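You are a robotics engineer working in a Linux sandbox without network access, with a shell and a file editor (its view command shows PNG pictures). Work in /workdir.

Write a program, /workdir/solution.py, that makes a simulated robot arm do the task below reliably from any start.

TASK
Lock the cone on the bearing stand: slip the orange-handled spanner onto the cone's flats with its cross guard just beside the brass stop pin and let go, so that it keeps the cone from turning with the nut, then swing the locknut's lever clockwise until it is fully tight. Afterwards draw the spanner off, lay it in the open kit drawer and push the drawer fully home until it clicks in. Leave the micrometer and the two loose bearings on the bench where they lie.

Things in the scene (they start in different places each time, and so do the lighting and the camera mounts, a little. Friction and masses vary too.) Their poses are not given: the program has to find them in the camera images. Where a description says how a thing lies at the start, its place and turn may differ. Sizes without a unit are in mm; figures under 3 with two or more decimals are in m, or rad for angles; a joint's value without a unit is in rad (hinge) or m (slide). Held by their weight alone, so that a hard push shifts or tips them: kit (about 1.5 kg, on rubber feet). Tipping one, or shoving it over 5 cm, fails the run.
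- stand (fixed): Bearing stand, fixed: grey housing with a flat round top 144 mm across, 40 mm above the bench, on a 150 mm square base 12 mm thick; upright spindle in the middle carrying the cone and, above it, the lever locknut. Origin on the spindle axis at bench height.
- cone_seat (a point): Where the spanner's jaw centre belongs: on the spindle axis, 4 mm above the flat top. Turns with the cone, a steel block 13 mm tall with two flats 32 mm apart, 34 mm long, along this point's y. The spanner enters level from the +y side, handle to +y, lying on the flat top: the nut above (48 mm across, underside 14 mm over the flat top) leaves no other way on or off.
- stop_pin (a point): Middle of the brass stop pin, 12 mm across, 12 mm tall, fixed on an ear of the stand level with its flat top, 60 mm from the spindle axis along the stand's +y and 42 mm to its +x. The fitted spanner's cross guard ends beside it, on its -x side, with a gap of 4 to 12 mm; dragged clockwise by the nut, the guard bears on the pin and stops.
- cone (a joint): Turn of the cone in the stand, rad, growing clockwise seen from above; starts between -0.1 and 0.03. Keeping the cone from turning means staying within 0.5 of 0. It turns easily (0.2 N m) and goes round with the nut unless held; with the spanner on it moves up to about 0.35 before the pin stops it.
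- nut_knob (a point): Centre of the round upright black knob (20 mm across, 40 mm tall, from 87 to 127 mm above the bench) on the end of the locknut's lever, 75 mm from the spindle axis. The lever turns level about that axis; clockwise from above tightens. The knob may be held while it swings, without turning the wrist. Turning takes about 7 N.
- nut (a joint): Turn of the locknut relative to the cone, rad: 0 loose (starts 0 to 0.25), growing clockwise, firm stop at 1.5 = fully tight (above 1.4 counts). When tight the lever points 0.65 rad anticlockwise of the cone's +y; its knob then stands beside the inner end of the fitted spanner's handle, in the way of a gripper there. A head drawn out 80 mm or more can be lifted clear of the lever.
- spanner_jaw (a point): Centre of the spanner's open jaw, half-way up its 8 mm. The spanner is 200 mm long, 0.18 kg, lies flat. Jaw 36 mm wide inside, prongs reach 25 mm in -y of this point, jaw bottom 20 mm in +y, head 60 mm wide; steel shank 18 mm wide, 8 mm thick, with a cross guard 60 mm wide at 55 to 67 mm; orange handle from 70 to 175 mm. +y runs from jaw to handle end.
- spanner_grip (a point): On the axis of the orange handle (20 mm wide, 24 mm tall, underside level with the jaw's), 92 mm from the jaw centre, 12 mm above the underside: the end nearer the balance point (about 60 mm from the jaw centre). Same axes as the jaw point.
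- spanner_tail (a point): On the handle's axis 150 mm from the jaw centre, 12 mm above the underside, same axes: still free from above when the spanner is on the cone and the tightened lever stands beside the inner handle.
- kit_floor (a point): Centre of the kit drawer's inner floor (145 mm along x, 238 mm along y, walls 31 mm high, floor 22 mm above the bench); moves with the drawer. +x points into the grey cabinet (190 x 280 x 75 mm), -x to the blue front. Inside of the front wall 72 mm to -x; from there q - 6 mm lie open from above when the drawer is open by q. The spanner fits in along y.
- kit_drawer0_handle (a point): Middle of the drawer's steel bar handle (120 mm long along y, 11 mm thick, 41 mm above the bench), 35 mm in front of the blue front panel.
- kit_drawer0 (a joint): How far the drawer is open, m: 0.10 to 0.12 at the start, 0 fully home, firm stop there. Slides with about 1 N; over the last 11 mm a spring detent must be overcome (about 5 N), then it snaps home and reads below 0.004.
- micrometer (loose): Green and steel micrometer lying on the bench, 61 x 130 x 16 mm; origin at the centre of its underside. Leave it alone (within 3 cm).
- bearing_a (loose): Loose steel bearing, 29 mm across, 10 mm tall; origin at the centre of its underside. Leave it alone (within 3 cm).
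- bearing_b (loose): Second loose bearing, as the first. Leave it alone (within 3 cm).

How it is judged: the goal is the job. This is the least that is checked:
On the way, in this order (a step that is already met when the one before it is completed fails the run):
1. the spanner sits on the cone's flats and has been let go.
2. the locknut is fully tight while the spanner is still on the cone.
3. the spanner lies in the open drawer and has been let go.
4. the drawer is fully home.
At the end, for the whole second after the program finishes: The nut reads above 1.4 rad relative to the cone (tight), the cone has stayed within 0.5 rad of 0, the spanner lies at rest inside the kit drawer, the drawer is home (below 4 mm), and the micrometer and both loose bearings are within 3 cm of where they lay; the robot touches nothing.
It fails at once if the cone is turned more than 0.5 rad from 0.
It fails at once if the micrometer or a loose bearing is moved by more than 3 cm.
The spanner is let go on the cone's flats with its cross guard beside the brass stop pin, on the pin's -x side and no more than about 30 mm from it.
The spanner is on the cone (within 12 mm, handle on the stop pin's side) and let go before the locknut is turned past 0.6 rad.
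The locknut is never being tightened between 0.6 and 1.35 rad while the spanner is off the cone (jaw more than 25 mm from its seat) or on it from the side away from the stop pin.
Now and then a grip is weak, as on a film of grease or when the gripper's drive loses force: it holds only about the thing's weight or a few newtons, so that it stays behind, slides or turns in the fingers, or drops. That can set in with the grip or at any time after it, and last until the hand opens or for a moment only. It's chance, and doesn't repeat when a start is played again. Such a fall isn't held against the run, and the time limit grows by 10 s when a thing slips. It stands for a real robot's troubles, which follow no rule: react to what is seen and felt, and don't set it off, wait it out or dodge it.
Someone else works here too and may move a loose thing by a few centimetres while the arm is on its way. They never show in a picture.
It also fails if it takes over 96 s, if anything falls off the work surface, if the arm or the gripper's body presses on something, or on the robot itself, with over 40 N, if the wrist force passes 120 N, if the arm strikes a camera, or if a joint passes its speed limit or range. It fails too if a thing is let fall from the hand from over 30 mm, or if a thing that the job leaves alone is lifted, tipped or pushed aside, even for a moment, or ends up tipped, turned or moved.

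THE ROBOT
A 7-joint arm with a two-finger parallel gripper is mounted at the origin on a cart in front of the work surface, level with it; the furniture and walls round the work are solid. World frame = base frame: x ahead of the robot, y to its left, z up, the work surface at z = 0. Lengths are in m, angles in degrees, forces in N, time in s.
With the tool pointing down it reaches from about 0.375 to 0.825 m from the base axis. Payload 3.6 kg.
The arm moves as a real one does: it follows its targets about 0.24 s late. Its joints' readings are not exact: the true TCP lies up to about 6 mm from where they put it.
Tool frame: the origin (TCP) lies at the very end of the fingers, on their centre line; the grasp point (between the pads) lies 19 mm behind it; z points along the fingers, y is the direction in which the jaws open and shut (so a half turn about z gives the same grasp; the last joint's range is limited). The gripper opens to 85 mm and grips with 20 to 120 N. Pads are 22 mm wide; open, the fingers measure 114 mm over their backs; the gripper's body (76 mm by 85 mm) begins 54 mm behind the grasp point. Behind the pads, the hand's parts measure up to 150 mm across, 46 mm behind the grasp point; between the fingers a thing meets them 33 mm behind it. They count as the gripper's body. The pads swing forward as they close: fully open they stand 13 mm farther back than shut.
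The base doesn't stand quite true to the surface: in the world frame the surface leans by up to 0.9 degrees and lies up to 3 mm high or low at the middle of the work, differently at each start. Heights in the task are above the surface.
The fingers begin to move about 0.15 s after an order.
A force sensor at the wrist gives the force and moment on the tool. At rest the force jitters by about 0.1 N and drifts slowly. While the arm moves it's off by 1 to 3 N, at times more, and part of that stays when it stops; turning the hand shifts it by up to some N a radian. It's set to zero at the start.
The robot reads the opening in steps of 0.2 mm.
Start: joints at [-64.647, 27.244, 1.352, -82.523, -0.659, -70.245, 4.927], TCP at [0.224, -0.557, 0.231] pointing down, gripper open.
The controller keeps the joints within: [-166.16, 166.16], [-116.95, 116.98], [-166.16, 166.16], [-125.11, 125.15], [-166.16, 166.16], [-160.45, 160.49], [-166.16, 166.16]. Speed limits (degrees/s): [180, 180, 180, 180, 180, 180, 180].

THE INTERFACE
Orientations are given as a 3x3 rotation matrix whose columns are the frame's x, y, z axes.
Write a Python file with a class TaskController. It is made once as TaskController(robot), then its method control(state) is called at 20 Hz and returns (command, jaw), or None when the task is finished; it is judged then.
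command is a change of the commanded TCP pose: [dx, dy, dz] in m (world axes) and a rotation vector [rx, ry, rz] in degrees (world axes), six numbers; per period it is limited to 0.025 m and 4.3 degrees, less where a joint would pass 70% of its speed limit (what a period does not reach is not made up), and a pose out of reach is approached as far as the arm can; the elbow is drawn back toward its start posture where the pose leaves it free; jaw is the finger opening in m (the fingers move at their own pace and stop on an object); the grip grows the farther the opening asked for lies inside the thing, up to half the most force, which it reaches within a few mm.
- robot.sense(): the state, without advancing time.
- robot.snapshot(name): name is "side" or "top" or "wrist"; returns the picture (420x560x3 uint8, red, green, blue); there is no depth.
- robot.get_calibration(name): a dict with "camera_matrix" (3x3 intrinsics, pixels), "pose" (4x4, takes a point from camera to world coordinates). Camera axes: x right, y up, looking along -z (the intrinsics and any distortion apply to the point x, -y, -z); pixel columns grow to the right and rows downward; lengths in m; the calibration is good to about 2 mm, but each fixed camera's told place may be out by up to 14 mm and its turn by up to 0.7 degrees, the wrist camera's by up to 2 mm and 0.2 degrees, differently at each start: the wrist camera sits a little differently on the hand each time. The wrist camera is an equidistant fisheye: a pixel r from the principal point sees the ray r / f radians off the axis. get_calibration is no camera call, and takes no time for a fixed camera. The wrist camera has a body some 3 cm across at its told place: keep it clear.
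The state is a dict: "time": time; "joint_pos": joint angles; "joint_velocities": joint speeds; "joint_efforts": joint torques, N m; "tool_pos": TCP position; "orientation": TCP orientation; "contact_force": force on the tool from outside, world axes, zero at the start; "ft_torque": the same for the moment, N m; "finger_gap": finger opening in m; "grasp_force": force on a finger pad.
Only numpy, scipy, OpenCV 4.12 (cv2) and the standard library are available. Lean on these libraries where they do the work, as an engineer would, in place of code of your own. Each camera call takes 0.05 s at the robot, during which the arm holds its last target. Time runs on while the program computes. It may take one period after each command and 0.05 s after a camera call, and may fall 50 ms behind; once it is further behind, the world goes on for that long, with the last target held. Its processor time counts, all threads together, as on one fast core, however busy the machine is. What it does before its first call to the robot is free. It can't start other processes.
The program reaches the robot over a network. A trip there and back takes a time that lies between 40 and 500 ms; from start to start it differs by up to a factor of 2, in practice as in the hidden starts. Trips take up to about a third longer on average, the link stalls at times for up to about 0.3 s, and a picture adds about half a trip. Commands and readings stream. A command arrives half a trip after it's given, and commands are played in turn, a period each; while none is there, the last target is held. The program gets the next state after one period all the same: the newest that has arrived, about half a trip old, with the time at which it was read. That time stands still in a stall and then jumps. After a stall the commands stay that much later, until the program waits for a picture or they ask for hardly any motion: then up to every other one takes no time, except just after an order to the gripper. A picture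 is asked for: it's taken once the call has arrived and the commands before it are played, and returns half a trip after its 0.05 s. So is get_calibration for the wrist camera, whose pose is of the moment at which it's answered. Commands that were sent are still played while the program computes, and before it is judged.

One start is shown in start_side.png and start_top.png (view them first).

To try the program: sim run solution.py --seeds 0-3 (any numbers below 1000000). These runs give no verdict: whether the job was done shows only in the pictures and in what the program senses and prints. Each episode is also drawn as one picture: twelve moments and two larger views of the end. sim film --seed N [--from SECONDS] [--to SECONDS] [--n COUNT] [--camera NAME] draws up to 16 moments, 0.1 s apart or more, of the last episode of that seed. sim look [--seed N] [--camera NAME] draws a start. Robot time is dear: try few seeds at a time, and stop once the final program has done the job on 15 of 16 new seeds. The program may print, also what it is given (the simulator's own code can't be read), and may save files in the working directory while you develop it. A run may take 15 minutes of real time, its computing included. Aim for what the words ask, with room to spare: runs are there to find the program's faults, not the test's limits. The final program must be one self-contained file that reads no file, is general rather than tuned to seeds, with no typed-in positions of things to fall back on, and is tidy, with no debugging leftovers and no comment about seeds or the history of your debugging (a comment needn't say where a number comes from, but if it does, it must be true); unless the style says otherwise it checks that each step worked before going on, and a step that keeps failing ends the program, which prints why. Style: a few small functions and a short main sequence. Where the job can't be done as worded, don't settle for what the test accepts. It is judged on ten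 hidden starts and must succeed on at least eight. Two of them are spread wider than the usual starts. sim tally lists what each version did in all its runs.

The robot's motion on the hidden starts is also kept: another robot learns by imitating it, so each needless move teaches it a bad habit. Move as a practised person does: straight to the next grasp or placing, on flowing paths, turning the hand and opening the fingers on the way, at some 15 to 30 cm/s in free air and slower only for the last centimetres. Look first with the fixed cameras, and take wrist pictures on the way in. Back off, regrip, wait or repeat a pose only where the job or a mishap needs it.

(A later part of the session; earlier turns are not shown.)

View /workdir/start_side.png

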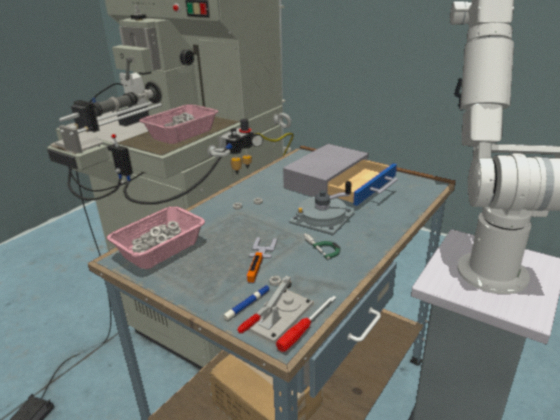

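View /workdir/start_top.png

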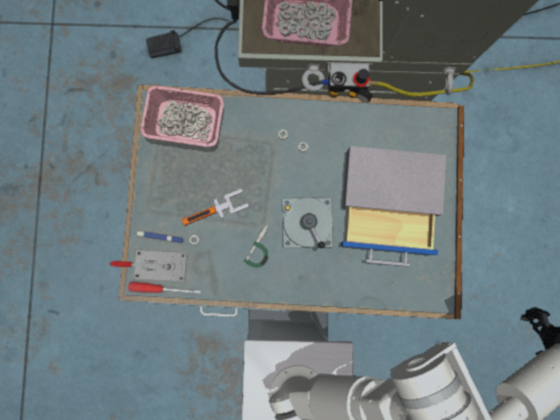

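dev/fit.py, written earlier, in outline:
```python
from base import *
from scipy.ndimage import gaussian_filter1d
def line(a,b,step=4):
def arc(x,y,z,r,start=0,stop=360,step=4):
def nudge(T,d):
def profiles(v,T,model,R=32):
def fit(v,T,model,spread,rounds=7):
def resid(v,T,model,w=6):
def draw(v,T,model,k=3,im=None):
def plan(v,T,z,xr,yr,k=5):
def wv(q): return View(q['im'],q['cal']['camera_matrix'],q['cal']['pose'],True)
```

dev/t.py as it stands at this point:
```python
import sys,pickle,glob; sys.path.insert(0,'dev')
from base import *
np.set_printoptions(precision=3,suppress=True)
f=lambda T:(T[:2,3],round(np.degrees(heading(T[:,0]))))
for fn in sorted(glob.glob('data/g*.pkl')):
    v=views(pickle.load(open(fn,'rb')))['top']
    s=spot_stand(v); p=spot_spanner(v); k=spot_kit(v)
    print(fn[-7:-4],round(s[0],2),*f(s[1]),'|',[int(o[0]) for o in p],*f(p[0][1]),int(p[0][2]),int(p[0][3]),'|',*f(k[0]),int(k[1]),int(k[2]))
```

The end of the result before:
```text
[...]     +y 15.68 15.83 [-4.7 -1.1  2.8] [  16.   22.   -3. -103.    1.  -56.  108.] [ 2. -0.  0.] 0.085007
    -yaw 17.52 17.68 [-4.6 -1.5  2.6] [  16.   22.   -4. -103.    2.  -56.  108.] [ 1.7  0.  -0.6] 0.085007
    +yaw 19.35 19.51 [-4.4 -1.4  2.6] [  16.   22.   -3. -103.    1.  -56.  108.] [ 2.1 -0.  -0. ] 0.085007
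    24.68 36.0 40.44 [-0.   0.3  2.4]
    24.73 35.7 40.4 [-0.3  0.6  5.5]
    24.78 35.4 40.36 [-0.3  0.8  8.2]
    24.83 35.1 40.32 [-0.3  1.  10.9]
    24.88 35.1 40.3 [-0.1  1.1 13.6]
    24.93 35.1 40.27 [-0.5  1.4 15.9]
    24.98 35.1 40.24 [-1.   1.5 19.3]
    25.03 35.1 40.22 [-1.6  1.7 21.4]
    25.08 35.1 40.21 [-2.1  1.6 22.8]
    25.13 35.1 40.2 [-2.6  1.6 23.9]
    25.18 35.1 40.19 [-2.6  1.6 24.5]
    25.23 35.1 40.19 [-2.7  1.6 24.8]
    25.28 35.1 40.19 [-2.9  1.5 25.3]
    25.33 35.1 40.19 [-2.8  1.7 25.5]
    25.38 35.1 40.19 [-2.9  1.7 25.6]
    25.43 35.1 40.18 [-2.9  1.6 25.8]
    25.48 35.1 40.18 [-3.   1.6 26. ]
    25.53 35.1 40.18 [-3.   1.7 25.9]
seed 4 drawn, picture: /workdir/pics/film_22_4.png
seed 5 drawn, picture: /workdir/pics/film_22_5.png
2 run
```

```bash
cd /workdir; cat >> dev/fit.py <<'E'
def stand(rb=7,zb=15,b=60,zn=74,rn=24,rw=9,sq=75,zp=52,rd=72):
    return dict(disc=arc(0,0,40,rd,step=5),pin=arc(42,60,zp,6,step=2),wash=arc(42,60,40.5,rw,step=3),nut=arc(0,0,zn,rn,step=4),
      sq=np.vstack([line((x*sq,y*30,11),(x*sq,y*70,11),5) for x in(-1,1) for y in(-1,1)]+[line((y*30,x*sq,11),(y*70,x*sq,11),5) for x in(-1,1) for y in (-1,1)]),
      bolt=np.vstack([arc(x*b,y*b,zb,rb,step=2.5) for x,y in((1,-1),(-1,-1),(-1,1))]))
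E
cat > dev/t4.py <<'E'
import sys,pickle,glob,time; sys.path.insert(0,'dev')
from fit import *
np.set_printoptions(precision=2,suppress=True,linewidth=150)
f=lambda T:(T[:3,3]*1e3,round(np.degrees(heading(T[:,0])),2))
G=stand(); M=np.vstack(list(G.values())); R=[]
for fn in sorted(glob.glob('d3/*.pkl'))+sorted(glob.glob('d2/*.pkl')):
    d=pickle.load(open(fn,'rb'))
    for q in d['pics'] if 'd3' in fn else d['pics'][1:3]:
        v=wv(q); S=d['S'].copy(); pin=at(S,42,60,50)
        c=min((b[0] for b in v.blobs(((15,90,50),(32,255,255)),.05) if 8<b[1]<22),key=lambda c:np.linalg.norm(c-pin)); S[:3,3]+=c-pin
        S1,sc=fit(v,S,M,(4,4,4,0,0,3)); S2,sc=fit(v,S1,M,(1,1,2,0,0,1))
        print(q['tag'],*f(S1),*f(S2),round(sc,2),(S2[:3,3]-q['st']['tool_pos']+q['p'])*1e3); R.append((v,S2))
R=R[::3]+R[18:]
def sc(m): return np.mean([profiles(v,T,m,4)[2][:,8].mean() for v,T in R])
for g,k,vals in (('bolt','rb',np.arange(6,8.1,.25)),('bolt','zb',range(10,22)),('bolt','b',np.arange(59,62,.25)),('nut','zn',range(60,84,2)),('nut','rn',np.arange(23,25,.25)),('wash','rw',np.arange(7,11,.5)),('sq','sq',np.arange(73.5,76,.25)),('pin','zp',range(47,56)),('disc','rd',np.arange(71,73,.25))):
    print(g,k,[(float(x),round(float(sc(stand(**{k:x})[g])),2)) for x in vals])
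E
OMP_NUM_THREADS=1 python3 dev/t4.py
```

```text
first [502.64  31.6   -2.3 ] -5.78 [502.7   31.71  -2.58] -5.61 0.64 [507.22  33.32  -5.18]
-y [502.11  34.87  -2.34] -5.21 [502.17  34.98  -2.2 ] -5.38 0.64 [507.32  34.54  -4.41]
+x [502.75  31.28  -2.21] -5.78 [502.81  31.38  -2.41] -5.58 0.64 [507.26  33.67  -5.01]
-x [502.92  31.55  -2.23] -5.69 [503.21  31.98  -3.72] -5.73 0.64 [507.61  33.41  -6.3 ]
-z [502.73  31.38  -2.97] -5.78 [502.68  31.5   -2.84] -5.6 0.64 [507.11  32.94  -5.63]
+z [502.83  31.55  -2.65] -5.71 [502.84  31.49  -1.84] -5.72 0.64 [507.43  32.98  -4.3 ]
+y [502.59  31.28  -2.29] -5.89 [502.69  31.4   -2.33] -5.69 0.65 [507.34  32.46  -5.12]
-yaw [502.77  31.53  -2.51] -5.78 [502.92  32.17  -3.05] -5.73 0.63 [507.52  33.66  -5.7 ]
+yaw [502.65  31.19  -2.08] -5.76 [502.72  31.33  -2.19] -5.54 0.64 [507.13  32.7   -4.76]
first [549.74   4.77   1.75] -12.0 [549.4    4.9    2.26] -12.0 0.62 [548.4    5.52  -1.4 ]
-y [549.48   3.29   2.46] -12.02 [549.34   3.23   1.92] -12.15 0.64 [548.04   3.17  -1.26]
+x [549.8    5.08   2.06] -11.81 [549.78   5.11   2.47] -11.94 0.63 [548.68   5.45  -1.17]
-x [549.62   4.04   1.96] -11.97 [549.72   4.06   1.82] -11.99 0.63 [548.78   3.59  -1.8 ]
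-z [549.53   4.71   2.01] -11.96 [549.46   4.75   1.59] -11.96 0.63 [548.34   5.22  -2.27]
+z [549.79   4.61   1.99] -11.96 [549.78   4.64   2.37] -12.0 0.63 [548.86   5.21  -1.13]
+y [550.1    4.64   2.01] -11.96 [549.86   4.72   2.15] -11.96 0.62 [549.11   4.49  -2.13]
-yaw [549.7    4.79   2.67] -11.98 [549.65   4.79   2.13] -11.98 0.63 [548.77   5.35  -1.58]
+yaw [549.57   4.59   2.08] -11.79 [549.61   4.62   2.45] -11.94 0.63 [548.47   5.03  -1.17]
stand1 [534.16 -33.69  -4.67] 3.94 [534.19 -33.88  -3.89] 4.01 0.62 [538.43 -32.51  -4.12]
stand2 [533.48 -35.01  -3.26] 3.77 [533.57 -34.86  -3.75] 3.74 0.59 [537.61 -33.96  -4.09]
stand1 [564.29  10.53  -4.25] -11.94 [564.31  10.44  -3.59] -11.93 0.67 [568.87  12.11  -4.03]
stand2 [563.39  10.07  -3.92] -11.67 [563.54   9.94  -3.89] -11.65 0.59 [568.11  11.16  -4.52]
stand1 [579.38  79.5    1.42] -14.18 [579.36  79.45   1.97] -14.26 0.56 [583.13  80.91   1.68]
stand2 [578.85  78.22   1.43] -13.98 [578.68  78.06   1.55] -14.01 0.63 [582.52  78.81   1.09]
stand1 [577.73  46.19   0.88] 15.3 [577.83  46.04   1.22] 15.31 0.57 [578.4   46.09   0.73]
stand2 [576.46  45.37  -0.32] 15.15 [576.38  45.63  -0.06] 15.15 0.58 [576.97  45.28  -0.5 ]
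bolt rb [(6.0, 0.47), (6.25, 0.55), (6.5, 0.64), (6.75, 0.7), (7.0, 0.74), (7.25, 0.75), (7.5, 0.73), (7.75, 0.69), (8.0, 0.62)]
bolt zb [(10.0, 0.52), (11.0, 0.56), (12.0, 0.61), (13.0, 0.66), (14.0, 0.71), (15.0, 0.74), (16.0, 0.76), (17.0, 0.76), (18.0, 0.74), (19.0, 0.73), (20.0, 0.7), (21.0, 0.66)]
bolt b [(59.0, 0.5), (59.25, 0.57), (59.5, 0.65), (59.75, 0.7), (60.0, 0.74), (60.25, 0.75), (60.5, 0.75), (60.75, 0.72), (61.0, 0.69), (61.25, 0.64), (61.5, 0.58), (61.75, 0.51)]
nut zn [(60.0, 0.45), (62.0, 0.45), (64.0, 0.49), (66.0, 0.57), (68.0, 0.66), (70.0, 0.7), (72.0, 0.7), (74.0, 0.65), (76.0, 0.5), (78.0, 0.39), (80.0, 0.33), (82.0, 0.29)]
nut rn [(23.0, 0.59), (23.25, 0.63), (23.5, 0.66), (23.75, 0.67), (24.0, 0.65), (24.25, 0.58), (24.5, 0.49), (24.75, 0.4)]
wash rw [(7.0, 0.43), (7.5, 0.44), (8.0, 0.5), (8.5, 0.64), (9.0, 0.72), (9.5, 0.75), (10.0, 0.74), (10.5, 0.61)]
sq sq [(73.5, 0.51), (73.75, 0.5), (74.0, 0.48), (74.25, 0.48), (74.5, 0.5), (74.75, 0.52), (75.0, 0.52), (75.25, 0.5), (75.5, 0.46), (75.75, 0.41)]
pin zp [(47.0, 0.69), (48.0, 0.67), (49.0, 0.66), (50.0, 0.7), (51.0, 0.76), (52.0, 0.82), (53.0, 0.84), (54.0, 0.84), (55.0, 0.81)]
disc rd [(71.0, 0.41), (71.25, 0.43), (71.5, 0.46), (71.75, 0.48), (72.0, 0.48), (72.25, 0.46), (72.5, 0.43), (72.75, 0.38)]
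```

```bash
cd /workdir; cat > dev/t5.py <<'E'
import sys,pickle,glob,time; sys.path.insert(0,'dev')
from fit import *
np.set_printoptions(precision=3,suppress=True,linewidth=150)
ds=[pickle.load(open(f,'rb')) for f in sorted(glob.glob('d2/*.pkl'))+glob.glob('d3/*.pkl')]
L=[s for d in ds for s,_ in d['log'][::5]]
P=np.array([s['tool_pos'] for s in L]);Z=np.array([s['orientation'][:,2] for s in L]);Q=np.radians([s['joint_pos'][3] for s in L])
def r(x): return np.linalg.norm(P-Z*x[0]-[0,0,x[1]],axis=1)-np.sqrt(x[2]**2+x[3]**2+2*x[2]*x[3]*np.cos(Q))
o=least_squares(r,[.35,.34,.42,.38]);x=o.x;print(x,np.abs(o.fun).max())
d=np.sqrt(x[2]**2+x[3]**2+2*x[2]*x[3]*np.cos(np.radians(125)))
for z in(.03,.1,.2): print(z,np.sqrt(d*d-(z+x[0]-x[1])**2))
def kit(t=22,zp=68,bar=57,rb=5.5,post=50,rp=3.7,L=137):
    return dict(pan=np.vstack([line((-t,-130,zp),(-t,130,zp),8),line((-6,-130,zp),(-6,130,zp),8)]),
     end=np.vstack([line((-t+2,y*L,zp),(-8,y*L,zp),3) for y in(-1,1)]),
     wall=np.vstack([line((0,-115,53),(0,115,53),12)]+[line((5,y,53),(80,y,53),6) for y in(-125,-119,119,125)]),
     bar=np.vstack([line((-bar+s*rb,-45,41),(-bar+s*rb,45,41),5) for s in(-1,1)]),
     post=np.vstack([line((-50,y*post+s*rp,41),(-30,y*post+s*rp,41),4) for s in(-1,1) for y in (-1,1)]))
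M=np.vstack(list(kit().values())); R=[];B=[]
f=lambda T:(T[:3,3]*1e3,round(np.degrees(heading(T[:,0])),2))
for d in ds[:4]:
    v=wv(d['pics'][0]); c,l,w,a=max(v.blobs(((103,120,30),(120,255,255)),.068),key=lambda b:b[1])
    K=d['K'].copy(); K[:3,3]+=K[:3,0]*((c-K[:3,3])@K[:3,0]+.014)
    uv=v.project(at(K,M[:,0])); m=M[(uv[:,1]>10)&(uv[:,1]<330)]
    K1,s=fit(v,K,m,(2,8,4,0,0,1.5));K2,s=fit(v,K1,m,(1,1,2,0,0,1)); print(*f(K),*f(K1),*f(K2),s); R.append((v,K2)); B.append(draw(v,K2,m,2)[:700,200:900])
def sc(m):
    o=[]
    for v,T in R:
        uv,n,E=profiles(v,T,m,4); o.append(E[(uv[:,1]>5)&(uv[:,1]<330),8].mean())
    return np.mean(o)
for g,k,vals in (('pan','t',np.arange(19,25,.5)),('pan','zp',range(60,80,2)),('end','L',range(132,142)),('bar','bar',np.arange(54,60,.5)),('bar','rb',np.arange(4,7,.5)),('post','post',np.arange(48,53,.5)),('post','rp',np.arange(3,5,.25))):
    print(g,k,[(float(x),round(float(sc(kit(**{k:x})[g])),2)) for x in vals])
cv2.imwrite('pics/a.png',np.vstack([np.hstack(B[:2]),np.hstack(B[2:])]))
E
OMP_NUM_THREADS=1 python3 dev/t5.py
```

View /workdir/pics/a.png

```text
[0.385 0.325 0.445 0.445] 0.00971029576361282
0.03 0.4008858215430858
0.1 0.3784532612985688
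0.2 0.3182008322798534
[ 380.347 -308.694    0.   ] 0.02 [ 380.513 -296.853   -2.089] 0.26 [ 380.509 -296.726   -1.87 ] 0.19 0.7571082
[ 441.226 -307.01     0.   ] 1.97 [ 440.025 -308.881    0.227] 1.37 [ 440.017 -308.425   -0.555] 1.36 0.82255304
[ 488.953 -291.873    0.   ] -8.72 [ 490.324 -289.263    4.687] -8.3 [ 490.317 -289.781    6.027] -8.31 0.7883589
[ 386.833 -247.132    0.   ] 3.23 [ 387.379 -261.903   -5.278] 3.2 [ 386.316 -261.975   -4.803] 3.08 0.7497049
pan t [(19.0, 0.56), (19.5, 0.66), (20.0, 0.74), (20.5, 0.83), (21.0, 0.89), (21.5, 0.89), (22.0, 0.88), (22.5, 0.82), (23.0, 0.69), (23.5, 0.52), (24.0, 0.49), (24.5, 0.48)]
pan zp [(60.0, 0.81), (62.0, 0.86), (64.0, 0.88), (66.0, 0.88), (68.0, 0.88), (70.0, 0.86), (72.0, 0.81), (74.0, 0.73), (76.0, 0.63), (78.0, 0.55)]
end L [(132.0, 0.78), (133.0, 0.81), (134.0, 0.28), (135.0, 0.21), (136.0, 0.11), (137.0, 0.14), (138.0, 0.22), (139.0, 0.24), (140.0, 0.26), (141.0, 0.25)]
bar bar [(54.0, 0.26), (54.5, 0.32), (55.0, 0.39), (55.5, 0.47), (56.0, 0.56), (56.5, 0.61), (57.0, 0.69), (57.5, 0.68), (58.0, 0.6), (58.5, 0.5), (59.0, 0.42), (59.5, 0.36)]
bar rb [(4.0, 0.62), (4.5, 0.68), (5.0, 0.72), (5.5, 0.69), (6.0, 0.58), (6.5, 0.47)]
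post post [(48.0, 0.4), (48.5, 0.43), (49.0, 0.53), (49.5, 0.64), (50.0, 0.74), (50.5, 0.75), (51.0, 0.67), (51.5, 0.54), (52.0, 0.44), (52.5, 0.38)]
post rp [(3.0, 0.64), (3.25, 0.68), (3.5, 0.72), (3.75, 0.74), (4.0, 0.74), (4.25, 0.7), (4.5, 0.66), (4.75, 0.57)]
```

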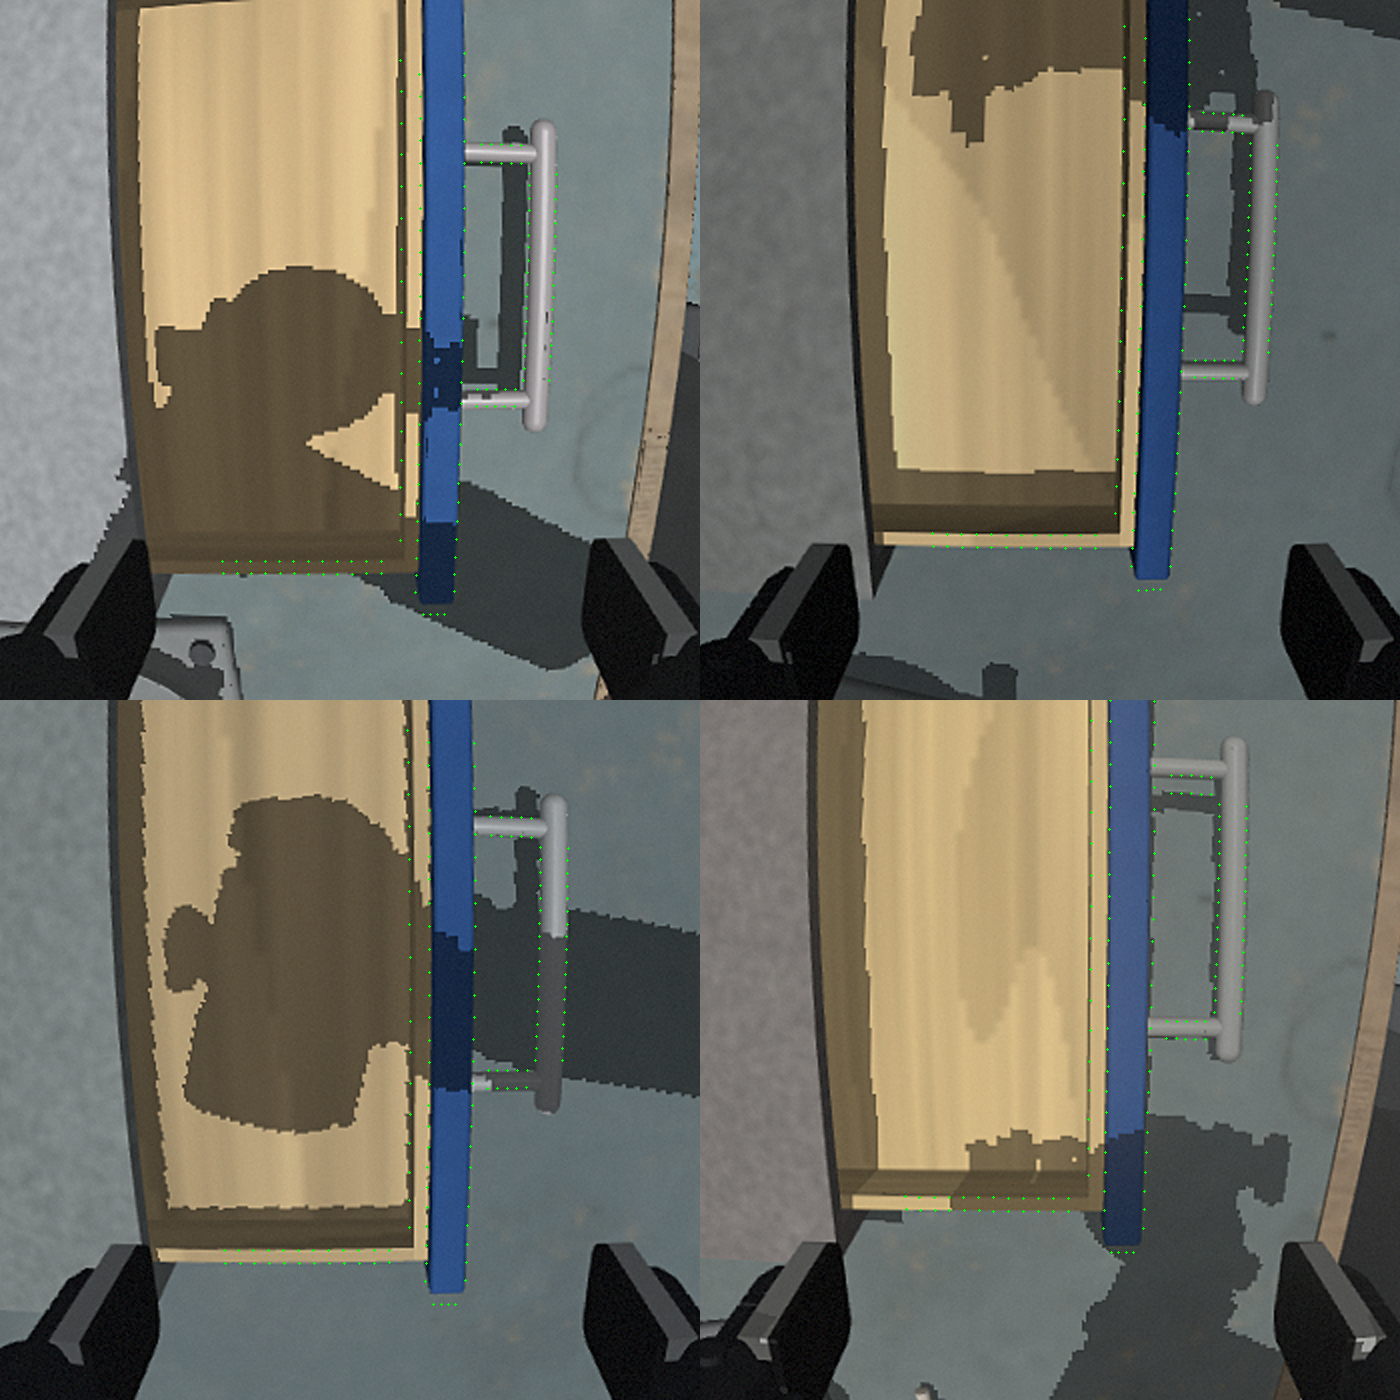

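```bash
cd /workdir; cat > solution.py <<'E'
"""Lock the cone with the spanner, tighten the locknut, put the spanner away, shut the drawer.

Poses are 4x4 matrices in metres. Offsets within a thing's frame, and speeds, are in mm and mm/s.
  stand:   origin on the spindle axis at bench height, the spanner enters from +y
  spanner: origin under the jaw centre, +y along the handle
  drawer:  origin at bench height under the middle of the front wall's inside, +x into the cabinet
"""
import cv2
import numpy as np
from numpy.linalg import inv, norm
from scipy.ndimage import gaussian_filter1d
from scipy.spatial.transform import Rotation

cv2.setNumThreads(1)

MM = 1e-3
PERIOD = 0.05
FAST, BRISK, SLOW, CREEP = 280, 160, 45, 10     # mm/s
TURN_RATE = 1.0                                 # rad/s
TRIES = 4

FLAT_TOP, DRAWER_FLOOR = 40, 22                 # heights above the bench
OVER_KNOB = 145                                 # clears everything on the bench
INNER_GRIP, TAIL_GRIP = 88, 128                 # along the spanner, from the jaw centre
LEVER = 75
TIGHT = np.pi / 2 + 0.43                        # lever's heading when tight, guard on the pin
WIDE, AJAR, SQUEEZE = 0.070, 0.046, 0.008       # finger openings, m

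ORANGE = (5, 160, 60), (17, 255, 255)           # HSV ranges
BRASS = (15, 90, 50), (32, 255, 255)
BLUE = (103, 120, 30), (120, 255, 255)


class Mishap(Exception):
    """A step did not work."""


# ---------------------------------------------------------------- geometry

def shifted(pose, x=0, y=0, z=0, pitch=0, roll=0, yaw=0):
    """The pose moved (mm) and then turned (rad) in its own frame."""
    step = np.eye(4)
    step[:3, :3] = Rotation.from_rotvec([pitch, roll, yaw]).as_matrix()
    step[:3, 3] = np.array([x, y, z]) * MM
    return pose @ step


def level(point, yaw):
    """An upright pose at a world point."""
    return shifted(np.eye(4), *(point / MM), yaw=yaw)


def raised(pose, height):
    """The pose moved vertically to a height in mm."""
    return shifted(np.eye(4), z=height - pose[2, 3] / MM) @ pose


def world(pose, points):
    return np.asarray(points) * MM @ pose[:3, :3].T + pose[:3, 3]


def local(pose, points):
    return (points - pose[:3, 3]) @ pose[:3, :3] / MM


def heading(pose):
    return np.arctan2(pose[1, 0], pose[0, 0])


def tilt(pose):
    return np.arccos(min(1.0, pose[2, 2]))


def hand(pose, x, y, z, lean=0):
    """Tool pose with the fingertips at a point of the frame, pointing down, camera toward -y."""
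    down = np.array([[0, -1, 0, 0], [-1, 0, 0, 0], [0, 0, -1, 0], [0, 0, 0, 1]])
    return shifted(pose, x, y, z, pitch=lean) @ down


# ---------------------------------------------------------------- outlines
# An outline is an array of point pairs: a point on an edge and one a little farther along it.

def line(start, end, step=4):
    start, span = np.array(start, float), np.subtract(end, start)
    count = max(2, round(norm(span) / step))
    points = start + np.outer((np.arange(count) + 0.5) / count, span)
    return np.stack([points, points + span / norm(span)], 1)


def arc(x, y, z, radius, step=4, start=0, end=2 * np.pi):
    a = np.linspace(start, end, round((end - start) * radius / step), endpoint=False)
    points = np.c_[x + radius * np.cos(a), y + radius * np.sin(a), np.full(len(a), z)]
    return np.stack([points, points + np.c_[-np.sin(a), np.cos(a), 0 * a]], 1)


def mirrored(axis, *edges):
    half = np.vstack(edges)
    return np.vstack([half, half * np.where(np.arange(3) == axis, -1, 1)])


STAND = np.vstack([
    arc(0, 0, 40, 72, 5), arc(0, 0, 71, 23.8),                               # flat top, nut
    arc(42, 60, 52, 6, 2), arc(42, 60, 40, 9.5, 3),                          # pin, its washer
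    *(arc(x, y, 16, 7, 2.5) for x, y in ((60, -60), (-60, -60), (-60, 60))),  # bolts
    mirrored(0, mirrored(1, line((75, 30, 11), (75, 70, 11), 5),             # base
                         line((30, 75, 11), (70, 75, 11), 5)))])
SPANNER = mirrored(
    0, line((18, -18, 6), (18, 16, 6)), line((30, -18, 6), (30, 28, 6)),     # prong
    arc(24, -19, 7, 6, 3, np.pi), line((0, 20, 7), (13, 20, 7)),
    line((9, 36, 6), (9, 54, 6)), line((30, 56, 7), (30, 66, 7)),            # shank, guard
    line((11, 55, 7), (29, 55, 7)), line((11, 67, 7), (29, 67, 7)),
    line((10, 74, 21), (10, 170, 21), 6), line((0, 175, 23), (8, 175, 23), 2),  # handle
    line((6, 90, 24), (6, 157, 24), 6),                                      # its black inlay
    line((0, 88, 24), (5, 88, 24), 2), line((0, 159, 24), (5, 159, 24), 2))
FRONT = mirrored(
    1, line((-22, 0, 68), (-22, 130, 68), 8), line((-6, 0, 68), (-6, 130, 68), 8),  # blue panel
    line((-20, 133, 68), (-8, 133, 68), 2),
    *(line((x, 0, 41), (x, 45, 41), 5) for x in (-62, -52)),                 # bar
    *(line((-50, y, 41), (-30, y, 41), 3) for y in (46.3, 54)))              # its posts
DRAWER = np.vstack([FRONT, mirrored(
    1, line((0, 0, 53), (0, 115, 53), 12), *(line((5, y, 53), (80, y, 53), 6) for y in (119, 125)))])


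# ---------------------------------------------------------------- vision

class View:
    """A picture and the camera that took it."""

    def __init__(self, image, matrix, pose, fisheye):
        self.focal, self.centre, self.pose, self.fisheye = matrix[0, 0], matrix[:2, 2], pose, fisheye
        self.hsv = cv2.cvtColor(image, cv2.COLOR_RGB2HSV)
        self.log = np.log(image.astype(np.float32) + 12)    # keeps its contrast in shadow

    def project(self, points):
        p = local(self.pose, points) * [1, -1, -1]
        r = norm(p[..., :2], axis=-1, keepdims=True) + 1e-9
        scale = np.arctan2(r, p[..., 2:]) / r if self.fisheye else 1 / p[..., 2:]
        return p[..., :2] * scale * self.focal + self.centre

    def unproject(self, pixels, height):
        p = (pixels - self.centre) / self.focal
        r = norm(p, axis=1) + 1e-9
        rays = np.c_[p, r / np.tan(r) if self.fisheye else np.ones_like(r)] * [1, -1, -1]
        rays = rays @ self.pose[:3, :3].T
        return self.pose[:3, 3] + rays * (height * MM - self.pose[2, 3]) / rays[:, 2:]

    def read(self, pixels):
        grid = pixels.astype(np.float32).reshape(-1, pixels.shape[-2], 2)
        values = cv2.remap(self.log, grid, None, cv2.INTER_LINEAR, borderMode=cv2.BORDER_REPLICATE)
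        return values.reshape(*pixels.shape[:-1], 3)

    def colours(self, pose, points):
        return self.read(self.project(world(pose, points)))

    def blobs(self, colour, height):
        """Patches of a colour, taken to lie at a height: (pose with +y lengthwise, length, width)."""
        mask = cv2.morphologyEx(cv2.inRange(self.hsv, *colour), cv2.MORPH_CLOSE, np.ones((5, 5)))
        for contour in cv2.findContours(mask, cv2.RETR_EXTERNAL, cv2.CHAIN_APPROX_NONE)[0]:
            if len(contour) >= 5:
                points = self.unproject(contour[:, 0], height)[:, :2] / MM
                (x, y), (a, b), degrees = cv2.minAreaRect(points.astype(np.float32))
                yaw = np.radians(degrees + 90 * (a > b))
                yield shifted(np.eye(4), x, y, height, yaw=yaw), max(a, b), min(a, b)

    def edges(self, pose, outline, reach):
        """Edge strength, 0 to 1, at half-pixel steps across each outline point, and the normals."""
        pixels, ahead = self.project(world(pose, outline)).swapaxes(0, 1)
        along = (ahead - pixels) / norm(ahead - pixels, axis=1, keepdims=True)
        across = along[:, ::-1] * [1, -1]
        grid = pixels[:, None] + across[:, None] * np.arange(-reach, reach + 1)[:, None] / 2
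        strips = np.mean([self.read(grid + k * along[:, None]) for k in range(-2, 3)], 0)
        slope = gaussian_filter1d(strips, 1.6, axis=1, order=1)
        size = np.sqrt(slope.mean(2) ** 2 + 9 * slope.var(2))   # hue counts more than brightness
        return 0.7 * size ** 2 / (size ** 2 + 0.02 ** 2) + 0.3 * size / (size + 0.1), across


def align(view, pose, outline, spread, reach=64):
    """Cross-entropy search for the nearby pose whose outline lies best on the picture's edges.

    spread is the doubt in x, y, z (mm) and in pitch, roll, yaw (degrees) about the outline's middle.
    """
    pixels = view.project(world(pose, outline[:, 0]))
    seen = ((pixels > 4) & (pixels < np.array(view.hsv.shape[1::-1]) - 5)).all(1)
    if seen.sum() < 20:
        return 0.0, pose
    outline, pixels = outline[seen], pixels[seen]
    middle = outline[:, 0].mean(0)

    def nudged(d):
        return shifted(shifted(pose, *(middle + d[:3]), *np.radians(d[3:])), *-middle)

    strength, across = view.edges(pose, outline, reach)
    slopes = np.array([20 * ((view.project(world(nudged(d / 10), outline[:, 0])) - pixels) * across).sum(1)
                       for d in np.eye(6)])
    rng, rows = np.random.default_rng(0), np.arange(len(outline))
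    mean, cov = np.zeros(6), np.diag(np.square(spread))
    for _ in range(14):
        trials = rng.multivariate_normal(mean, cov, 400, method="eigh")
        offsets = trials @ slopes
        soft = gaussian_filter1d(strength, 0.3 + 0.3 * np.median(offsets.std(0)), axis=1)
        scores = soft[rows, np.clip(offsets + reach + 0.5, 0, 2 * reach).astype(int)].mean(1)
        best = trials[np.argsort(scores)[-32:]]
        cov = 0.5 * (best - mean).T @ (best - mean) / len(best) + 0.7 * np.cov(best.T)
        mean = best.mean(0)
    return scores.max(), nudged(mean)


def fit(view, pose, outline, spread):
    """Score (0 to 1) and pose of an outline near a guess: a wide search, then a narrow one."""
    pose = align(view, pose, outline, spread)[1]
    return align(view, pose, outline, np.minimum(spread, (0.7, 0.7, 1.5, 0.7, 0.7, 0.4)), reach=16)


def best_of(candidates, least, complaint):
    score, pose = max(candidates, key=lambda c: c[0], default=(0, None))
    if score < least:
        raise Mishap(complaint)
    return pose


def spot_stand(view):
    """From afar: a brass pin with the dark nut at the right distance from it."""
    nut, top = arc(0, 0, 70, 17)[:, 0], arc(0, 0, 40, 34, 8)[:, 0]
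    found = []
    for pin, length, _ in view.blobs(BRASS, 52):
        if length < 20:
            turns = [shifted(shifted(pin, yaw=a), -42, -60, -52) for a in np.radians(range(0, 360, 6))]
            guess = min(turns, key=lambda p: view.colours(p, nut).mean())
            if np.median(view.colours(guess, top)) > view.colours(guess, nut).mean() + 0.1:
                found.append(fit(view, guess, STAND, (4, 4, 0, 0, 0, 3)))
    return best_of(found, 0.3, "the stand is not to be seen")


def spot_drawer(view):
    """From afar: the blue front, with the wooden floor behind it."""
    floor = line((50, -80, -40), (50, 80, -40), 20)[:, 0]
    sides = [shifted(blob, yaw=a) for blob, length, width in view.blobs(BLUE, 62)
             if 230 < length < 310 and width < 50 for a in (0, np.pi)]
    warmth = [(np.median(view.colours(p, floor) @ [1, 0, -1]), p) for p in sides]
    return shifted(best_of(warmth, 0.15, "the open drawer is not to be seen"), 15, 0, -62)


def spot_spanner(view, heights=(0,)):
    """Guesses at the spanner's pose from each end of each orange patch, best first."""
    guesses = [shifted(shifted(blob, yaw=a), 0, -70 - length / 2, -20)
               for height in heights for blob, length, width in view.blobs(ORANGE, height + 20)
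               if 55 < length < 135 and 12 < width < 45 for a in (0, np.pi)]
    return sorted((align(view, g, SPANNER, (3, 5, 3, 0, 0, 2)) for g in guesses), key=lambda c: -c[0])


def measure_stand(view, guess):
    pin = world(guess, (42, 60, 50))
    offsets = [blob[:3, 3] - pin for blob, length, _ in view.blobs(BRASS, 50) if 8 < length < 24]
    found = [fit(view, level(guess[:3, 3] + d, heading(guess)), STAND, (3, 3, 4, 0, 0, 2))
             for d in offsets if norm(d) < 0.05]
    return best_of(found, 0.45, "the stand is not where the top camera showed it")


def measure_spanner(view, guess):
    """Pose of the loose spanner: where it is expected, or else anywhere in view, perhaps tilted."""
    score, pose = fit(view, level(guess[:3, 3], heading(guess)), SPANNER, (3, 4, 3, 0, 0, 2))
    if score < 0.68:
        found = [fit(view, p, SPANNER, (2, 3, 4, 0, 0, 1)) for _, p in spot_spanner(view)[:1]]
        score, pose = max([(score, pose)] + found, key=lambda c: c[0])
    if score < 0.68:
        found = [fit(view, shifted(shifted(p, y=120, pitch=a), y=-120), SPANNER, (3, 4, 8, 4, 3, 2))
                 for _, p in spot_spanner(view, (0, 30, 60))[:3] for a in (-0.25, 0, 0.25)]
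        pose = best_of([(score + 0.03, pose)] + found, 0.55, "the spanner is not in view")
    return pose


def measure_lever(view, stand):
    """Heading of the lever in the stand's frame: where its knob's place looks blackest."""
    knob = np.vstack([arc(0, 0, z, r, 3)[:, 0] for z, r in ((95, 7), (107, 9.5), (119, 8))])
    angles = np.arange(TIGHT - 0.4, TIGHT + 2.1, 0.005)
    places = LEVER * np.c_[np.cos(angles), np.sin(angles), 0 * angles]
    shade = gaussian_filter1d(view.colours(stand, places[:, None] + knob).mean((1, 2)), 3)
    if shade.min() > np.median(shade) - 0.3:
        raise Mishap("the lever's knob is not to be seen")
    return angles[shade.argmin()]


def measure_drawer(view, guess, outline):
    """Pose of the drawer, found from its blue front."""
    fronts = [local(guess, blob[:3, 3])[0] for blob, length, _ in view.blobs(BLUE, 68) if length > 80]
    found = [fit(view, shifted(guess, x + 14, y), outline, (2, 5, 3, 0, 0, 1))
             for x in fronts if abs(x) < 150 for y in (-10, 0, 10)]
    return best_of(found, 0.45, "the drawer is not in view")


def measure_opening(view, drawer):
    """How far the drawer is open, mm: bare wood shows up to the cabinet's edge."""
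    xs = np.arange(-4, 135, 0.5)
    grid = np.array([[(x, y, 68) for y in range(-20, 61, 10)] for x in xs])
    wood = np.median(view.colours(drawer, grid) @ [1, 0, -1], axis=1) > 0.25
    return xs[wood].max(initial=-6) + 6


# ---------------------------------------------------------------- motion

class Arm:
    """Motions are generators that yield one command per period."""

    def __init__(self, robot):
        self.robot, self.state = robot, robot.sense()
        self.target, self.jaw = self.pose, WIDE
        wrist = robot.get_calibration("wrist")
        self.lens, self.mount = wrist["camera_matrix"], inv(self.pose) @ wrist["pose"]

    @property
    def pose(self):
        return np.block([[self.state["orientation"], self.state["tool_pos"][:, None]], [0, 0, 0, 1]])

    @property
    def gripping(self):
        return self.jaw == SQUEEZE and 0.015 < self.state["finger_gap"] < 0.028

    def step(self, pose):
        turn = Rotation.from_matrix(pose[:3, :3] @ self.target[:3, :3].T).as_rotvec(degrees=True)
        command, self.target = np.r_[pose[:3, 3] - self.target[:3, 3], turn], pose
        yield command, self.jaw

    def path(self, legs):
        """Poses through the legs, each (pose, speed), with the corners and the ends smoothed."""
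        start = Rotation.from_matrix(self.target[:3, :3])
        knots, times = [np.r_[self.target[:3, 3], 0, 0, 0]], [0.0]
        for pose, speed in legs:
            knots.append(np.r_[pose[:3, 3], (Rotation.from_matrix(pose[:3, :3]) * start.inv()).as_rotvec()])
            change = knots[-1] - knots[-2]
            times.append(times[-1] + max(norm(change[:3]) / MM / speed, norm(change[3:]) / TURN_RATE))
        ticks = np.arange(-3 * PERIOD, times[-1] + 4 * PERIOD, PERIOD)
        track = np.transpose([np.interp(ticks, times, column) for column in np.transpose(knots)])
        track = gaussian_filter1d(track, 1.6, axis=0, mode="nearest", radius=3)
        poses = np.tile(np.eye(4), (len(track), 1, 1))
        poses[:, :3, :3] = (Rotation.from_rotvec(track[:, 3:]) * start).as_matrix()
        poses[:, :3, 3] = track[:, :3]
        return poses[1:]

    def until_still(self):
        for tick in range(40):
            near = norm(self.state["tool_pos"] - self.target[:3, 3]) < 0.01
            if tick > 3 and near and np.abs(self.state["joint_velocities"]).max() < 1.0:
                return
            yield self.target

    def feel(self, *legs, limit, along=None):
        """Go through the legs to rest. Stops and returns True if the force changes by the limit."""
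        before = self.state["contact_force"]
        for poses in (self.path(legs), self.until_still()):
            for pose in poses:
                yield from self.step(pose)
                force = self.state["contact_force"] - before
                touched = (norm(force) if along is None else -force @ along) > limit or norm(force) > 40
                lost = self.jaw == SQUEEZE and not self.gripping
                if touched or lost:
                    yield from self.stop(give=touched)
                    if lost:
                        raise Mishap("it slipped out of the fingers")
                    return True
        return False

    def stop(self, give):
        """Come to rest; with give, take back the part of the motion that presses on the obstacle."""
        if give:
            way_back = self.path([(self.pose, 2 * FAST)])
            for pose in way_back[min(3, len(way_back) - 1):]:
                yield from self.step(pose)
        for pose in self.until_still():
            yield from self.step(pose)

    def move(self, *legs, limit=20):
        if (yield from self.feel(*legs, limit=limit)):
            raise Mishap("something is in the way")

    def grip(self):
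        self.jaw = SQUEEZE
        for _ in range(40):
            gap = self.state["finger_gap"]
            yield from self.step(self.target)
            if self.state["finger_gap"] < 0.015:
                break
            if self.gripping and self.state["grasp_force"] > 1 and gap - self.state["finger_gap"] < 1e-4:
                return
        raise Mishap("the fingers did not close on it")

    def release(self):
        self.jaw = AJAR
        for _ in range(40):
            yield from self.step(self.target)
            if self.state["finger_gap"] > 0.03:
                return
        raise Mishap("the fingers do not open")

    def look(self):
        """A wrist picture with the arm at rest. Also brings the target in line with the readings."""
        image = self.robot.snapshot("wrist")
        self.state = self.robot.sense()
        self.target = self.pose
        return View(image, self.lens, self.pose @ self.mount, True)

    def look_from_above(self):
        camera = self.robot.get_calibration("top")
        return View(self.robot.snapshot("top"), camera["camera_matrix"], camera["pose"], False)


# ---------------------------------------------------------------- the job

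class TaskController:
    def __init__(self, robot):
        self.arm = Arm(robot)
        self.stand = self.spanner = self.drawer = self.lever = self.opening = None
        self.in_hand = None     # the spanner's pose in the tool frame, while it is held
        self.script = self.main()

    def control(self, state):
        self.arm.state = state
        return next(self.script, None)

    def main(self):
        for step in (self.survey, self.fit_spanner, self.tighten, self.stow_spanner, self.shut_drawer):
            for attempt in range(TRIES):
                try:
                    yield from step(again=attempt > 0)
                    break
                except Mishap as mishap:
                    print(f"{step.__name__}: {mishap}")
            else:
                print(f"Giving up: {step.__name__} failed {TRIES} times.")
                return
        print("Done: nut tight, spanner in the drawer, drawer home.")

    def survey(self, again):
        """Find everything from above, then measure the stand on the way to the spanner."""
        arm, view = self.arm, self.arm.look_from_above()
        stand, drawer = spot_stand(view), spot_drawer(view)
        spanner = best_of(spot_spanner(view), 0.3, "the spanner is not to be seen")
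        yield from arm.move((hand(stand, 0, 45, 160 + 20 * again), FAST))
        self.stand = measure_stand(arm.look(), stand)
        correction = self.stand @ inv(stand)
        self.spanner, self.drawer = (level(p[:3, 3] + self.stand[:3, 3] - stand[:3, 3], heading(p))
                                     for p in (spanner, drawer))

    def fit_spanner(self, again):
        arm = self.arm
        if again:
            yield from self.find_spanner()
        yield from arm.move((hand(self.spanner, 0, INNER_GRIP, 80), FAST))
        self.spanner = measure_spanner(arm.look(), self.spanner)
        yield from self.take_spanner(INNER_GRIP)

        x, y, _ = local(self.stand, self.spanner[:3, 3])
        lane = shifted(self.stand, z=FLAT_TOP, yaw=0.035)
        legs = [(shifted(self.spanner, z=40), BRISK)]
        if y < 55 and abs(x) > 60:
            legs.append((shifted(lane, np.clip(x, -110, 110), 62, 24), FAST))
        yield from arm.move(*self.carrying(*legs, (shifted(lane, y=62, z=24), FAST)))

        view = arm.look()
        self.check_grip(view)
        rim = STAND[(STAND[:, 0, 1] > 30) & (np.abs(STAND[:, 0, 0]) > 30)]
        stand = best_of([fit(view, self.stand, rim, (2, 2, 0, 0, 0, 0))], 0.35, "the stop pin is not in view")
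        lane = shifted(stand, z=FLAT_TOP, yaw=0.035)
        yield from arm.move(*self.carrying(
            (shifted(lane, y=58, z=3), 100), (shifted(lane, y=25, z=2.5), SLOW),
            (shifted(lane, y=6, z=2.5), 1.5 * SLOW), (shifted(lane, z=1.5), SLOW)))
        self.spanner = lane
        yield from self.let_go()
        yield from self.inspect_stand()

    def tighten(self, again):
        arm = self.arm
        if again:
            yield from self.let_go()
            yield from self.inspect_stand()

        def on_knob(angle, z=100):
            return hand(self.stand, LEVER * np.cos(angle), LEVER * np.sin(angle), z)

        arm.jaw = AJAR
        yield from arm.move((on_knob(self.lever, 142), BRISK), (on_knob(self.lever), 100))
        yield from arm.grip()
        near = min(self.lever, TIGHT + 0.12)
        swing = [(on_knob(a), 75) for a in np.linspace(self.lever, near, 20)]
        yield from arm.move(*swing, limit=40)
        ahead = self.stand[:3, :3] @ [np.sin(TIGHT), -np.cos(TIGHT), 0]
        last = [(on_knob(a), CREEP) for a in np.linspace(near, TIGHT - 0.25, 6)]
        if not (yield from arm.feel(*last, limit=10, along=ahead)):
            raise Mishap("the lever met no stop")
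        yield from arm.release()

        self.spanner = shifted(self.stand, z=FLAT_TOP, yaw=-0.1)
        yield from arm.move((raised(arm.target, OVER_KNOB), BRISK),
                            (hand(self.spanner, 0, TAIL_GRIP, 90), BRISK))
        view = arm.look()
        self.spanner = measure_spanner(view, self.spanner)
        self.lever = measure_lever(view, self.stand)
        if self.lever - np.pi / 2 - heading(inv(self.stand) @ self.spanner) > 0.62:
            raise Mishap("the lever is short of tight")

    def stow_spanner(self, again):
        arm, grip = self.arm, TAIL_GRIP
        if again:
            yield from self.find_spanner()
            yield from arm.move((hand(self.spanner, 0, grip, 90), FAST))
            self.spanner = measure_spanner(arm.look(), self.spanner)
        yield from self.take_spanner(grip)

        start = self.spanner
        legs = [(shifted(start, 0, 15, 1.5), SLOW), (shifted(start, -1, 45, 2), 80),
                (shifted(start, -3, 100, 3), BRISK), (raised(shifted(start, 0, 110), OVER_KNOB), FAST)]
        over = shifted(self.drawer, 50, -75)
        yield from arm.move(*self.carrying(*legs, (raised(shifted(over, y=60), OVER_KNOB), FAST),
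                                           (shifted(over, z=100), BRISK)))
        view = arm.look()
        self.check_grip(view)
        self.drawer = measure_drawer(view, self.drawer, DRAWER)
        self.opening = measure_opening(view, self.drawer)
        bed = shifted(self.drawer, (self.opening - 6) / 2, -75, DRAWER_FLOOR)
        yield from arm.feel(*self.carrying((shifted(bed, z=50), BRISK), (shifted(bed, z=14), BRISK),
                                           (shifted(bed, z=2), SLOW)), limit=8)
        yield from self.let_go()
        yield from arm.move((hand(bed, 0, TAIL_GRIP - 20, 90), BRISK))
        view = arm.look()
        self.spanner = measure_spanner(view, bed)
        if not self.stowed():
            raise Mishap("the spanner does not lie in the drawer")

    def shut_drawer(self, again):
        arm = self.arm
        touch = -62.5 - 14.5
        lean = np.clip(4 * (0.4 - norm(world(self.drawer, (touch, 0, 0))[:2])), 0, 0.35)

        def pushing(travel, z=28):
            return hand(self.drawer, touch + travel, 0, z, lean)

        arm.jaw = 0.0
        yield from arm.move((pushing(-10, 100), FAST), (pushing(-12, 45), BRISK), (pushing(-8), 100),
                            (pushing(4), SLOW), (pushing(self.opening - 16), 120))
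        yield from arm.feel((pushing(self.opening + 8), CREEP), limit=10, along=self.drawer[:3, 0])
        yield from arm.move((pushing(self.opening - 12, 40), 100), (pushing(self.opening - 12, 120), BRISK))
        view = arm.look()
        self.drawer = measure_drawer(view, shifted(self.drawer, self.opening), FRONT)
        self.opening = measure_opening(view, self.drawer)
        if self.opening > 4:
            raise Mishap("the drawer is not home")

    def take_spanner(self, grip):
        self.arm.jaw = AJAR
        yield from self.arm.move((hand(self.spanner, 0, grip, 42), BRISK), (hand(self.spanner, 0, grip, 18), 110),
                                 (hand(self.spanner, 0, grip, 5), SLOW))
        yield from self.arm.grip()
        self.in_hand = inv(self.arm.pose) @ self.spanner

    def carrying(self, *legs):
        """Legs for the hand, from legs for the spanner in it."""
        return [(pose @ inv(self.in_hand), speed) for pose, speed in legs]

    def check_grip(self, view):
        expected = self.arm.pose @ self.in_hand
        ahead = SPANNER[SPANNER[:, 0, 1] < local(expected, self.arm.pose[:3, 3])[1] - 12]
        score, pose = fit(view, expected, ahead, (1, 3, 2, 2, 0, 1))
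        if score < 0.5:
            raise Mishap("the spanner has turned in the fingers")
        self.in_hand = inv(self.arm.pose) @ pose

    def let_go(self):
        self.in_hand = None
        yield from self.arm.release()

    def inspect_stand(self):
        """Rise toward the knob, check that the spanner sits on the cone and see where the lever points."""
        arm = self.arm
        yield from arm.move((raised(arm.target, 130), BRISK), (hand(self.stand, -30, 35, 165), FAST))
        view = arm.look()
        self.stand = measure_stand(view, self.stand)
        self.spanner = measure_spanner(view, self.spanner)
        self.lever = measure_lever(view, self.stand)
        offset = inv(self.stand) @ self.spanner
        if norm(offset[:2, 3]) > 0.006 or abs(heading(offset)) > 0.2:
            raise Mishap("the spanner does not sit on the cone")

    def find_spanner(self):
        yield from self.let_go()
        self.arm.jaw = WIDE
        yield from self.arm.move((raised(self.arm.target, 200), BRISK))
        self.spanner = measure_spanner(self.arm.look(), self.spanner)

    def stowed(self):
        corners = local(self.drawer, world(self.spanner, [(-30, -25, 0), (30, -25, 0), (0, 175, 0)]))
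        return np.all((corners > (-4, -123, 0)) & (corners < (149, 123, DRAWER_FLOOR + 7)))
E
cat > dev/hook.py <<'E'

# ---- dev hook
import pickle as _pk, os as _os
np.set_printoptions(precision=1,suppress=True,linewidth=200)
_L=dict(log=[],views=[],fits=[])
_TC=TaskController
def _f(T): return f"{T[:3,3]*1e3} {np.degrees(Rotation.from_matrix(T[:3,:3]).as_rotvec())}"
_look=Arm.look
def _lk(self):
    v=_look(self); _L['views'].append((self.state['time'],cv2.cvtColor(v.hsv,cv2.COLOR_HSV2RGB) if 0 else np.round(np.exp(v.log)-12).astype(np.uint8),self.lens,v.pose,self.pose)); return v
Arm.look=_lk
_fit=fit
def fit(view,pose,outline,spread):
    r=_fit(view,pose,outline,spread); _L['fits'].append((len(_L['views'])-1 if view.fisheye else -1,pose,r[1],outline,r[0],spread))
    if VERB and view.fisheye: print(f"  t={_L['views'][-1][0]:.1f} v{len(_L['views'])-1} n={len(outline)} sc={r[0]:.2f} {_f(r[1])}  d {_f(inv(pose)@r[1])}")
    return r
for _n in ('measure_lever','measure_opening'):
    def _w(*a,_g=globals()[_n],_n=_n):
        r=_g(*a)
        if VERB: print('  ',_n,round(float(r-(np.pi/2 if 'lever' in _n else 0)),3))
        return r
    globals()[_n]=_w
class TaskController(_TC):
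    def control(self,state):
        try: r=_TC.control(self,state)
        except Exception:
            import traceback; print(traceback.format_exc()); r=None
        g=self.script; nm=[]
        while g is not None and hasattr(g,'gi_code'): nm.append(g.gi_code.co_name); g=g.gi_yieldfrom
        _L['log'].append((state,self.arm.target.copy(),self.arm.jaw,'/'.join(nm[1:-1])))
        if r is None or len(_L['log'])%400==0:
            if 'id' not in _L: _L['id']='%.0f_%.0f'%tuple(self.stand[:2,3]*1e3) if self.stand is not None else 'x'; print('log',_L['id'])
            _pk.dump(_L,open('/workdir/logs/%s.pkl'%_L['id'],'wb'))
        return r
E
cat > dev/r.sh <<'E'
#!/bin/bash
cd /workdir; mkdir -p logs; (cat solution.py; echo "VERB=${2:-1}"; cat dev/hook.py; [ -n "$3" ] && cat $3) > dev/run.py; sim run dev/run.py --seeds $1
E
chmod +x dev/r.sh
cat > dev/t.py <<'E'
import sys,pickle,glob,time; sys.path.insert(0,'.')
import solution as S
from solution import *
np.set_printoptions(precision=3,suppress=True)
f=lambda T:(T[:2,3],round(np.degrees(heading(T))))
bo=S.best_of
def b2(c,l,m): print(' ',m[4:12],[round(float(x[0]),2) for x in c],end=''); return bo(c,l,m)
S.best_of=b2
for fn in sorted(glob.glob('data/g*.pkl')):
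    d=pickle.load(open(fn,'rb')); v=View(d['top'],d['top_cal']['camera_matrix'],d['top_cal']['pose'],False)
    t=time.process_time(); s=spot_stand(v);t1=time.process_time(); p=b2(spot_spanner(v),.3,'    spanner'); k=spot_drawer(v)
    print('\n',fn[-7:-4],*f(s),*f(p),*f(k),round(t1-t,2),round(time.process_time()-t1,2))
E
OMP_NUM_THREADS=1 python3 dev/t.py
```

```text
  stand is [0.42, 0.38, 0.38, 0.44, 0.27, 0.6, 0.18]  spanner [0.83, 0.45]  open dra [-0.15, 0.48]
 g00 [0.582 0.072] -14 [0.629 0.226] 7 [ 0.485 -0.29 ] -8 0.85 0.11
  stand is [0.29, 0.33, 0.32, 0.39, 0.28, 0.57, 0.21, 0.24]  spanner [0.82, 0.45]  open dra [0.51, -0.12]
 g01 [0.571 0.004] -12 [0.64  0.222] 1 [ 0.442 -0.308] 2 0.88 0.06
  stand is [0.35, 0.39, 0.37, 0.37, 0.55, 0.37, 0.35]  spanner [0.79, 0.47]  open dra [0.55, -0.06]
 g02 [0.562 0.056] 15 [0.483 0.228] -16 [ 0.372 -0.249] 3 0.68 0.06
  stand is [0.54, 0.62, 0.36, 0.45, 0.52]  spanner [0.82, 0.54]  open dra [0.49, -0.14]
 g03 [ 0.529 -0.053] 4 [0.593 0.151] -25 [ 0.373 -0.308] 1 0.53 0.07
  stand is [0.31, 0.24, 0.27, 0.3, 0.32, 0.28, 0.24, 0.22, 0.32, 0.59, 0.26, 0.31, 0.49, 0.39, 0.55]  spanner [0.82, 0.45]  open dra [0.35, -0.14]
 g04 [0.533 0.006] -13 [0.625 0.138] 15 [ 0.465 -0.256] 3 2.23 0.07
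  stand is [0.24, 0.33, 0.4, 0.58, 0.32, 0.27, 0.44, 0.36]  spanner [0.82, 0.45]  open dra [0.35, -0.09]
 g05 [0.498 0.03 ] -7 [0.657 0.115] 17 [ 0.44  -0.257] 6 1.18 0.1
  stand is [0.63, 0.52]  spanner [0.81, 0.46]  open dra [0.42, -0.12]
 g06 [0.662 0.015] -2 [0.523 0.104] -3 [ 0.456 -0.278] 7 0.3 0.12
  stand is [0.29, 0.3, 0.28, 0.63, 0.27, 0.26, 0.33, 0.3, 0.25]  spanner [0.81, 0.45]  open dra [-0.15, 0.4]
 g07 [0.525 0.001] -7 [0.565 0.157] -15 [ 0.493 -0.254] -2 0.96 0.06
  stand is [0.59]  spanner [0.82, 0.47]  open dra [-0.06, 0.41]
 g08 [0.628 0.144] 9 [0.456 0.156] -20 [ 0.497 -0.178] -6 0.09 0.06
  stand is [0.38, 0.35, 0.35, 0.34, 0.4, 0.62, 0.54]  spanner [0.83, 0.47]  open dra [0.41, -0.1]
 g09 [0.628 0.017] 11 [0.56 0.21] 4 [ 0.39  -0.259] 4 0.69 0.06
  stand is [0.32, 0.38, 0.51, 0.46, 0.35, 0.32]  spanner [0.8, 0.46]  open dra [0.49, -0.1]
 g10 [ 0.6   -0.027] -10 [0.501 0.148] -4 [ 0.44  -0.297] 3 0.7 0.07
  stand is [0.4, 0.43, 0.28, 0.32, 0.34, 0.41, 0.31, 0.54, 0.46, 0.43]  spanner [0.85, 0.54]  open dra [-0.14, 0.49]
 g11 [ 0.602 -0.004] -15 [0.453 0.102] -3 [ 0.378 -0.269] -4 1.08 0.07
  stand is [0.29, 0.31, 0.28, 0.26, 0.69, 0.24, 0.28, 0.44]  spanner [0.84, 0.52]  open dra [-0.17, 0.45]
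 g12 [0.662 0.04 ] -9 [0.523 0.107] 21 [ 0.445 -0.249] -5 1.43 0.1
  stand is [0.28, 0.26, 0.26, 0.26, 0.41, 0.22, 0.59]  spanner [0.83, 0.45]  open dra [-0.15, 0.45]
 g13 [0.681 0.038] -6 [0.584 0.197] -1 [ 0.485 -0.205] -2 0.78 0.06
  stand is [0.35, 0.46, 0.34, 0.58, 0.43]  spanner [0.83, 0.51]  open dra [0.48, -0.12]
 g14 [ 0.59  -0.026] 14 [0.54  0.297] -6 [ 0.473 -0.292] 3 0.45 0.06
  stand is [0.34, 0.28, 0.28, 0.25, 0.29, 0.52, 0.27, 0.42]  spanner [0.81, 0.44]  open dra [0.41, -0.11]
 g15 [0.581 0.013] -15 [0.616 0.232] 7 [ 0.421 -0.283] 6 0.74 0.06
```

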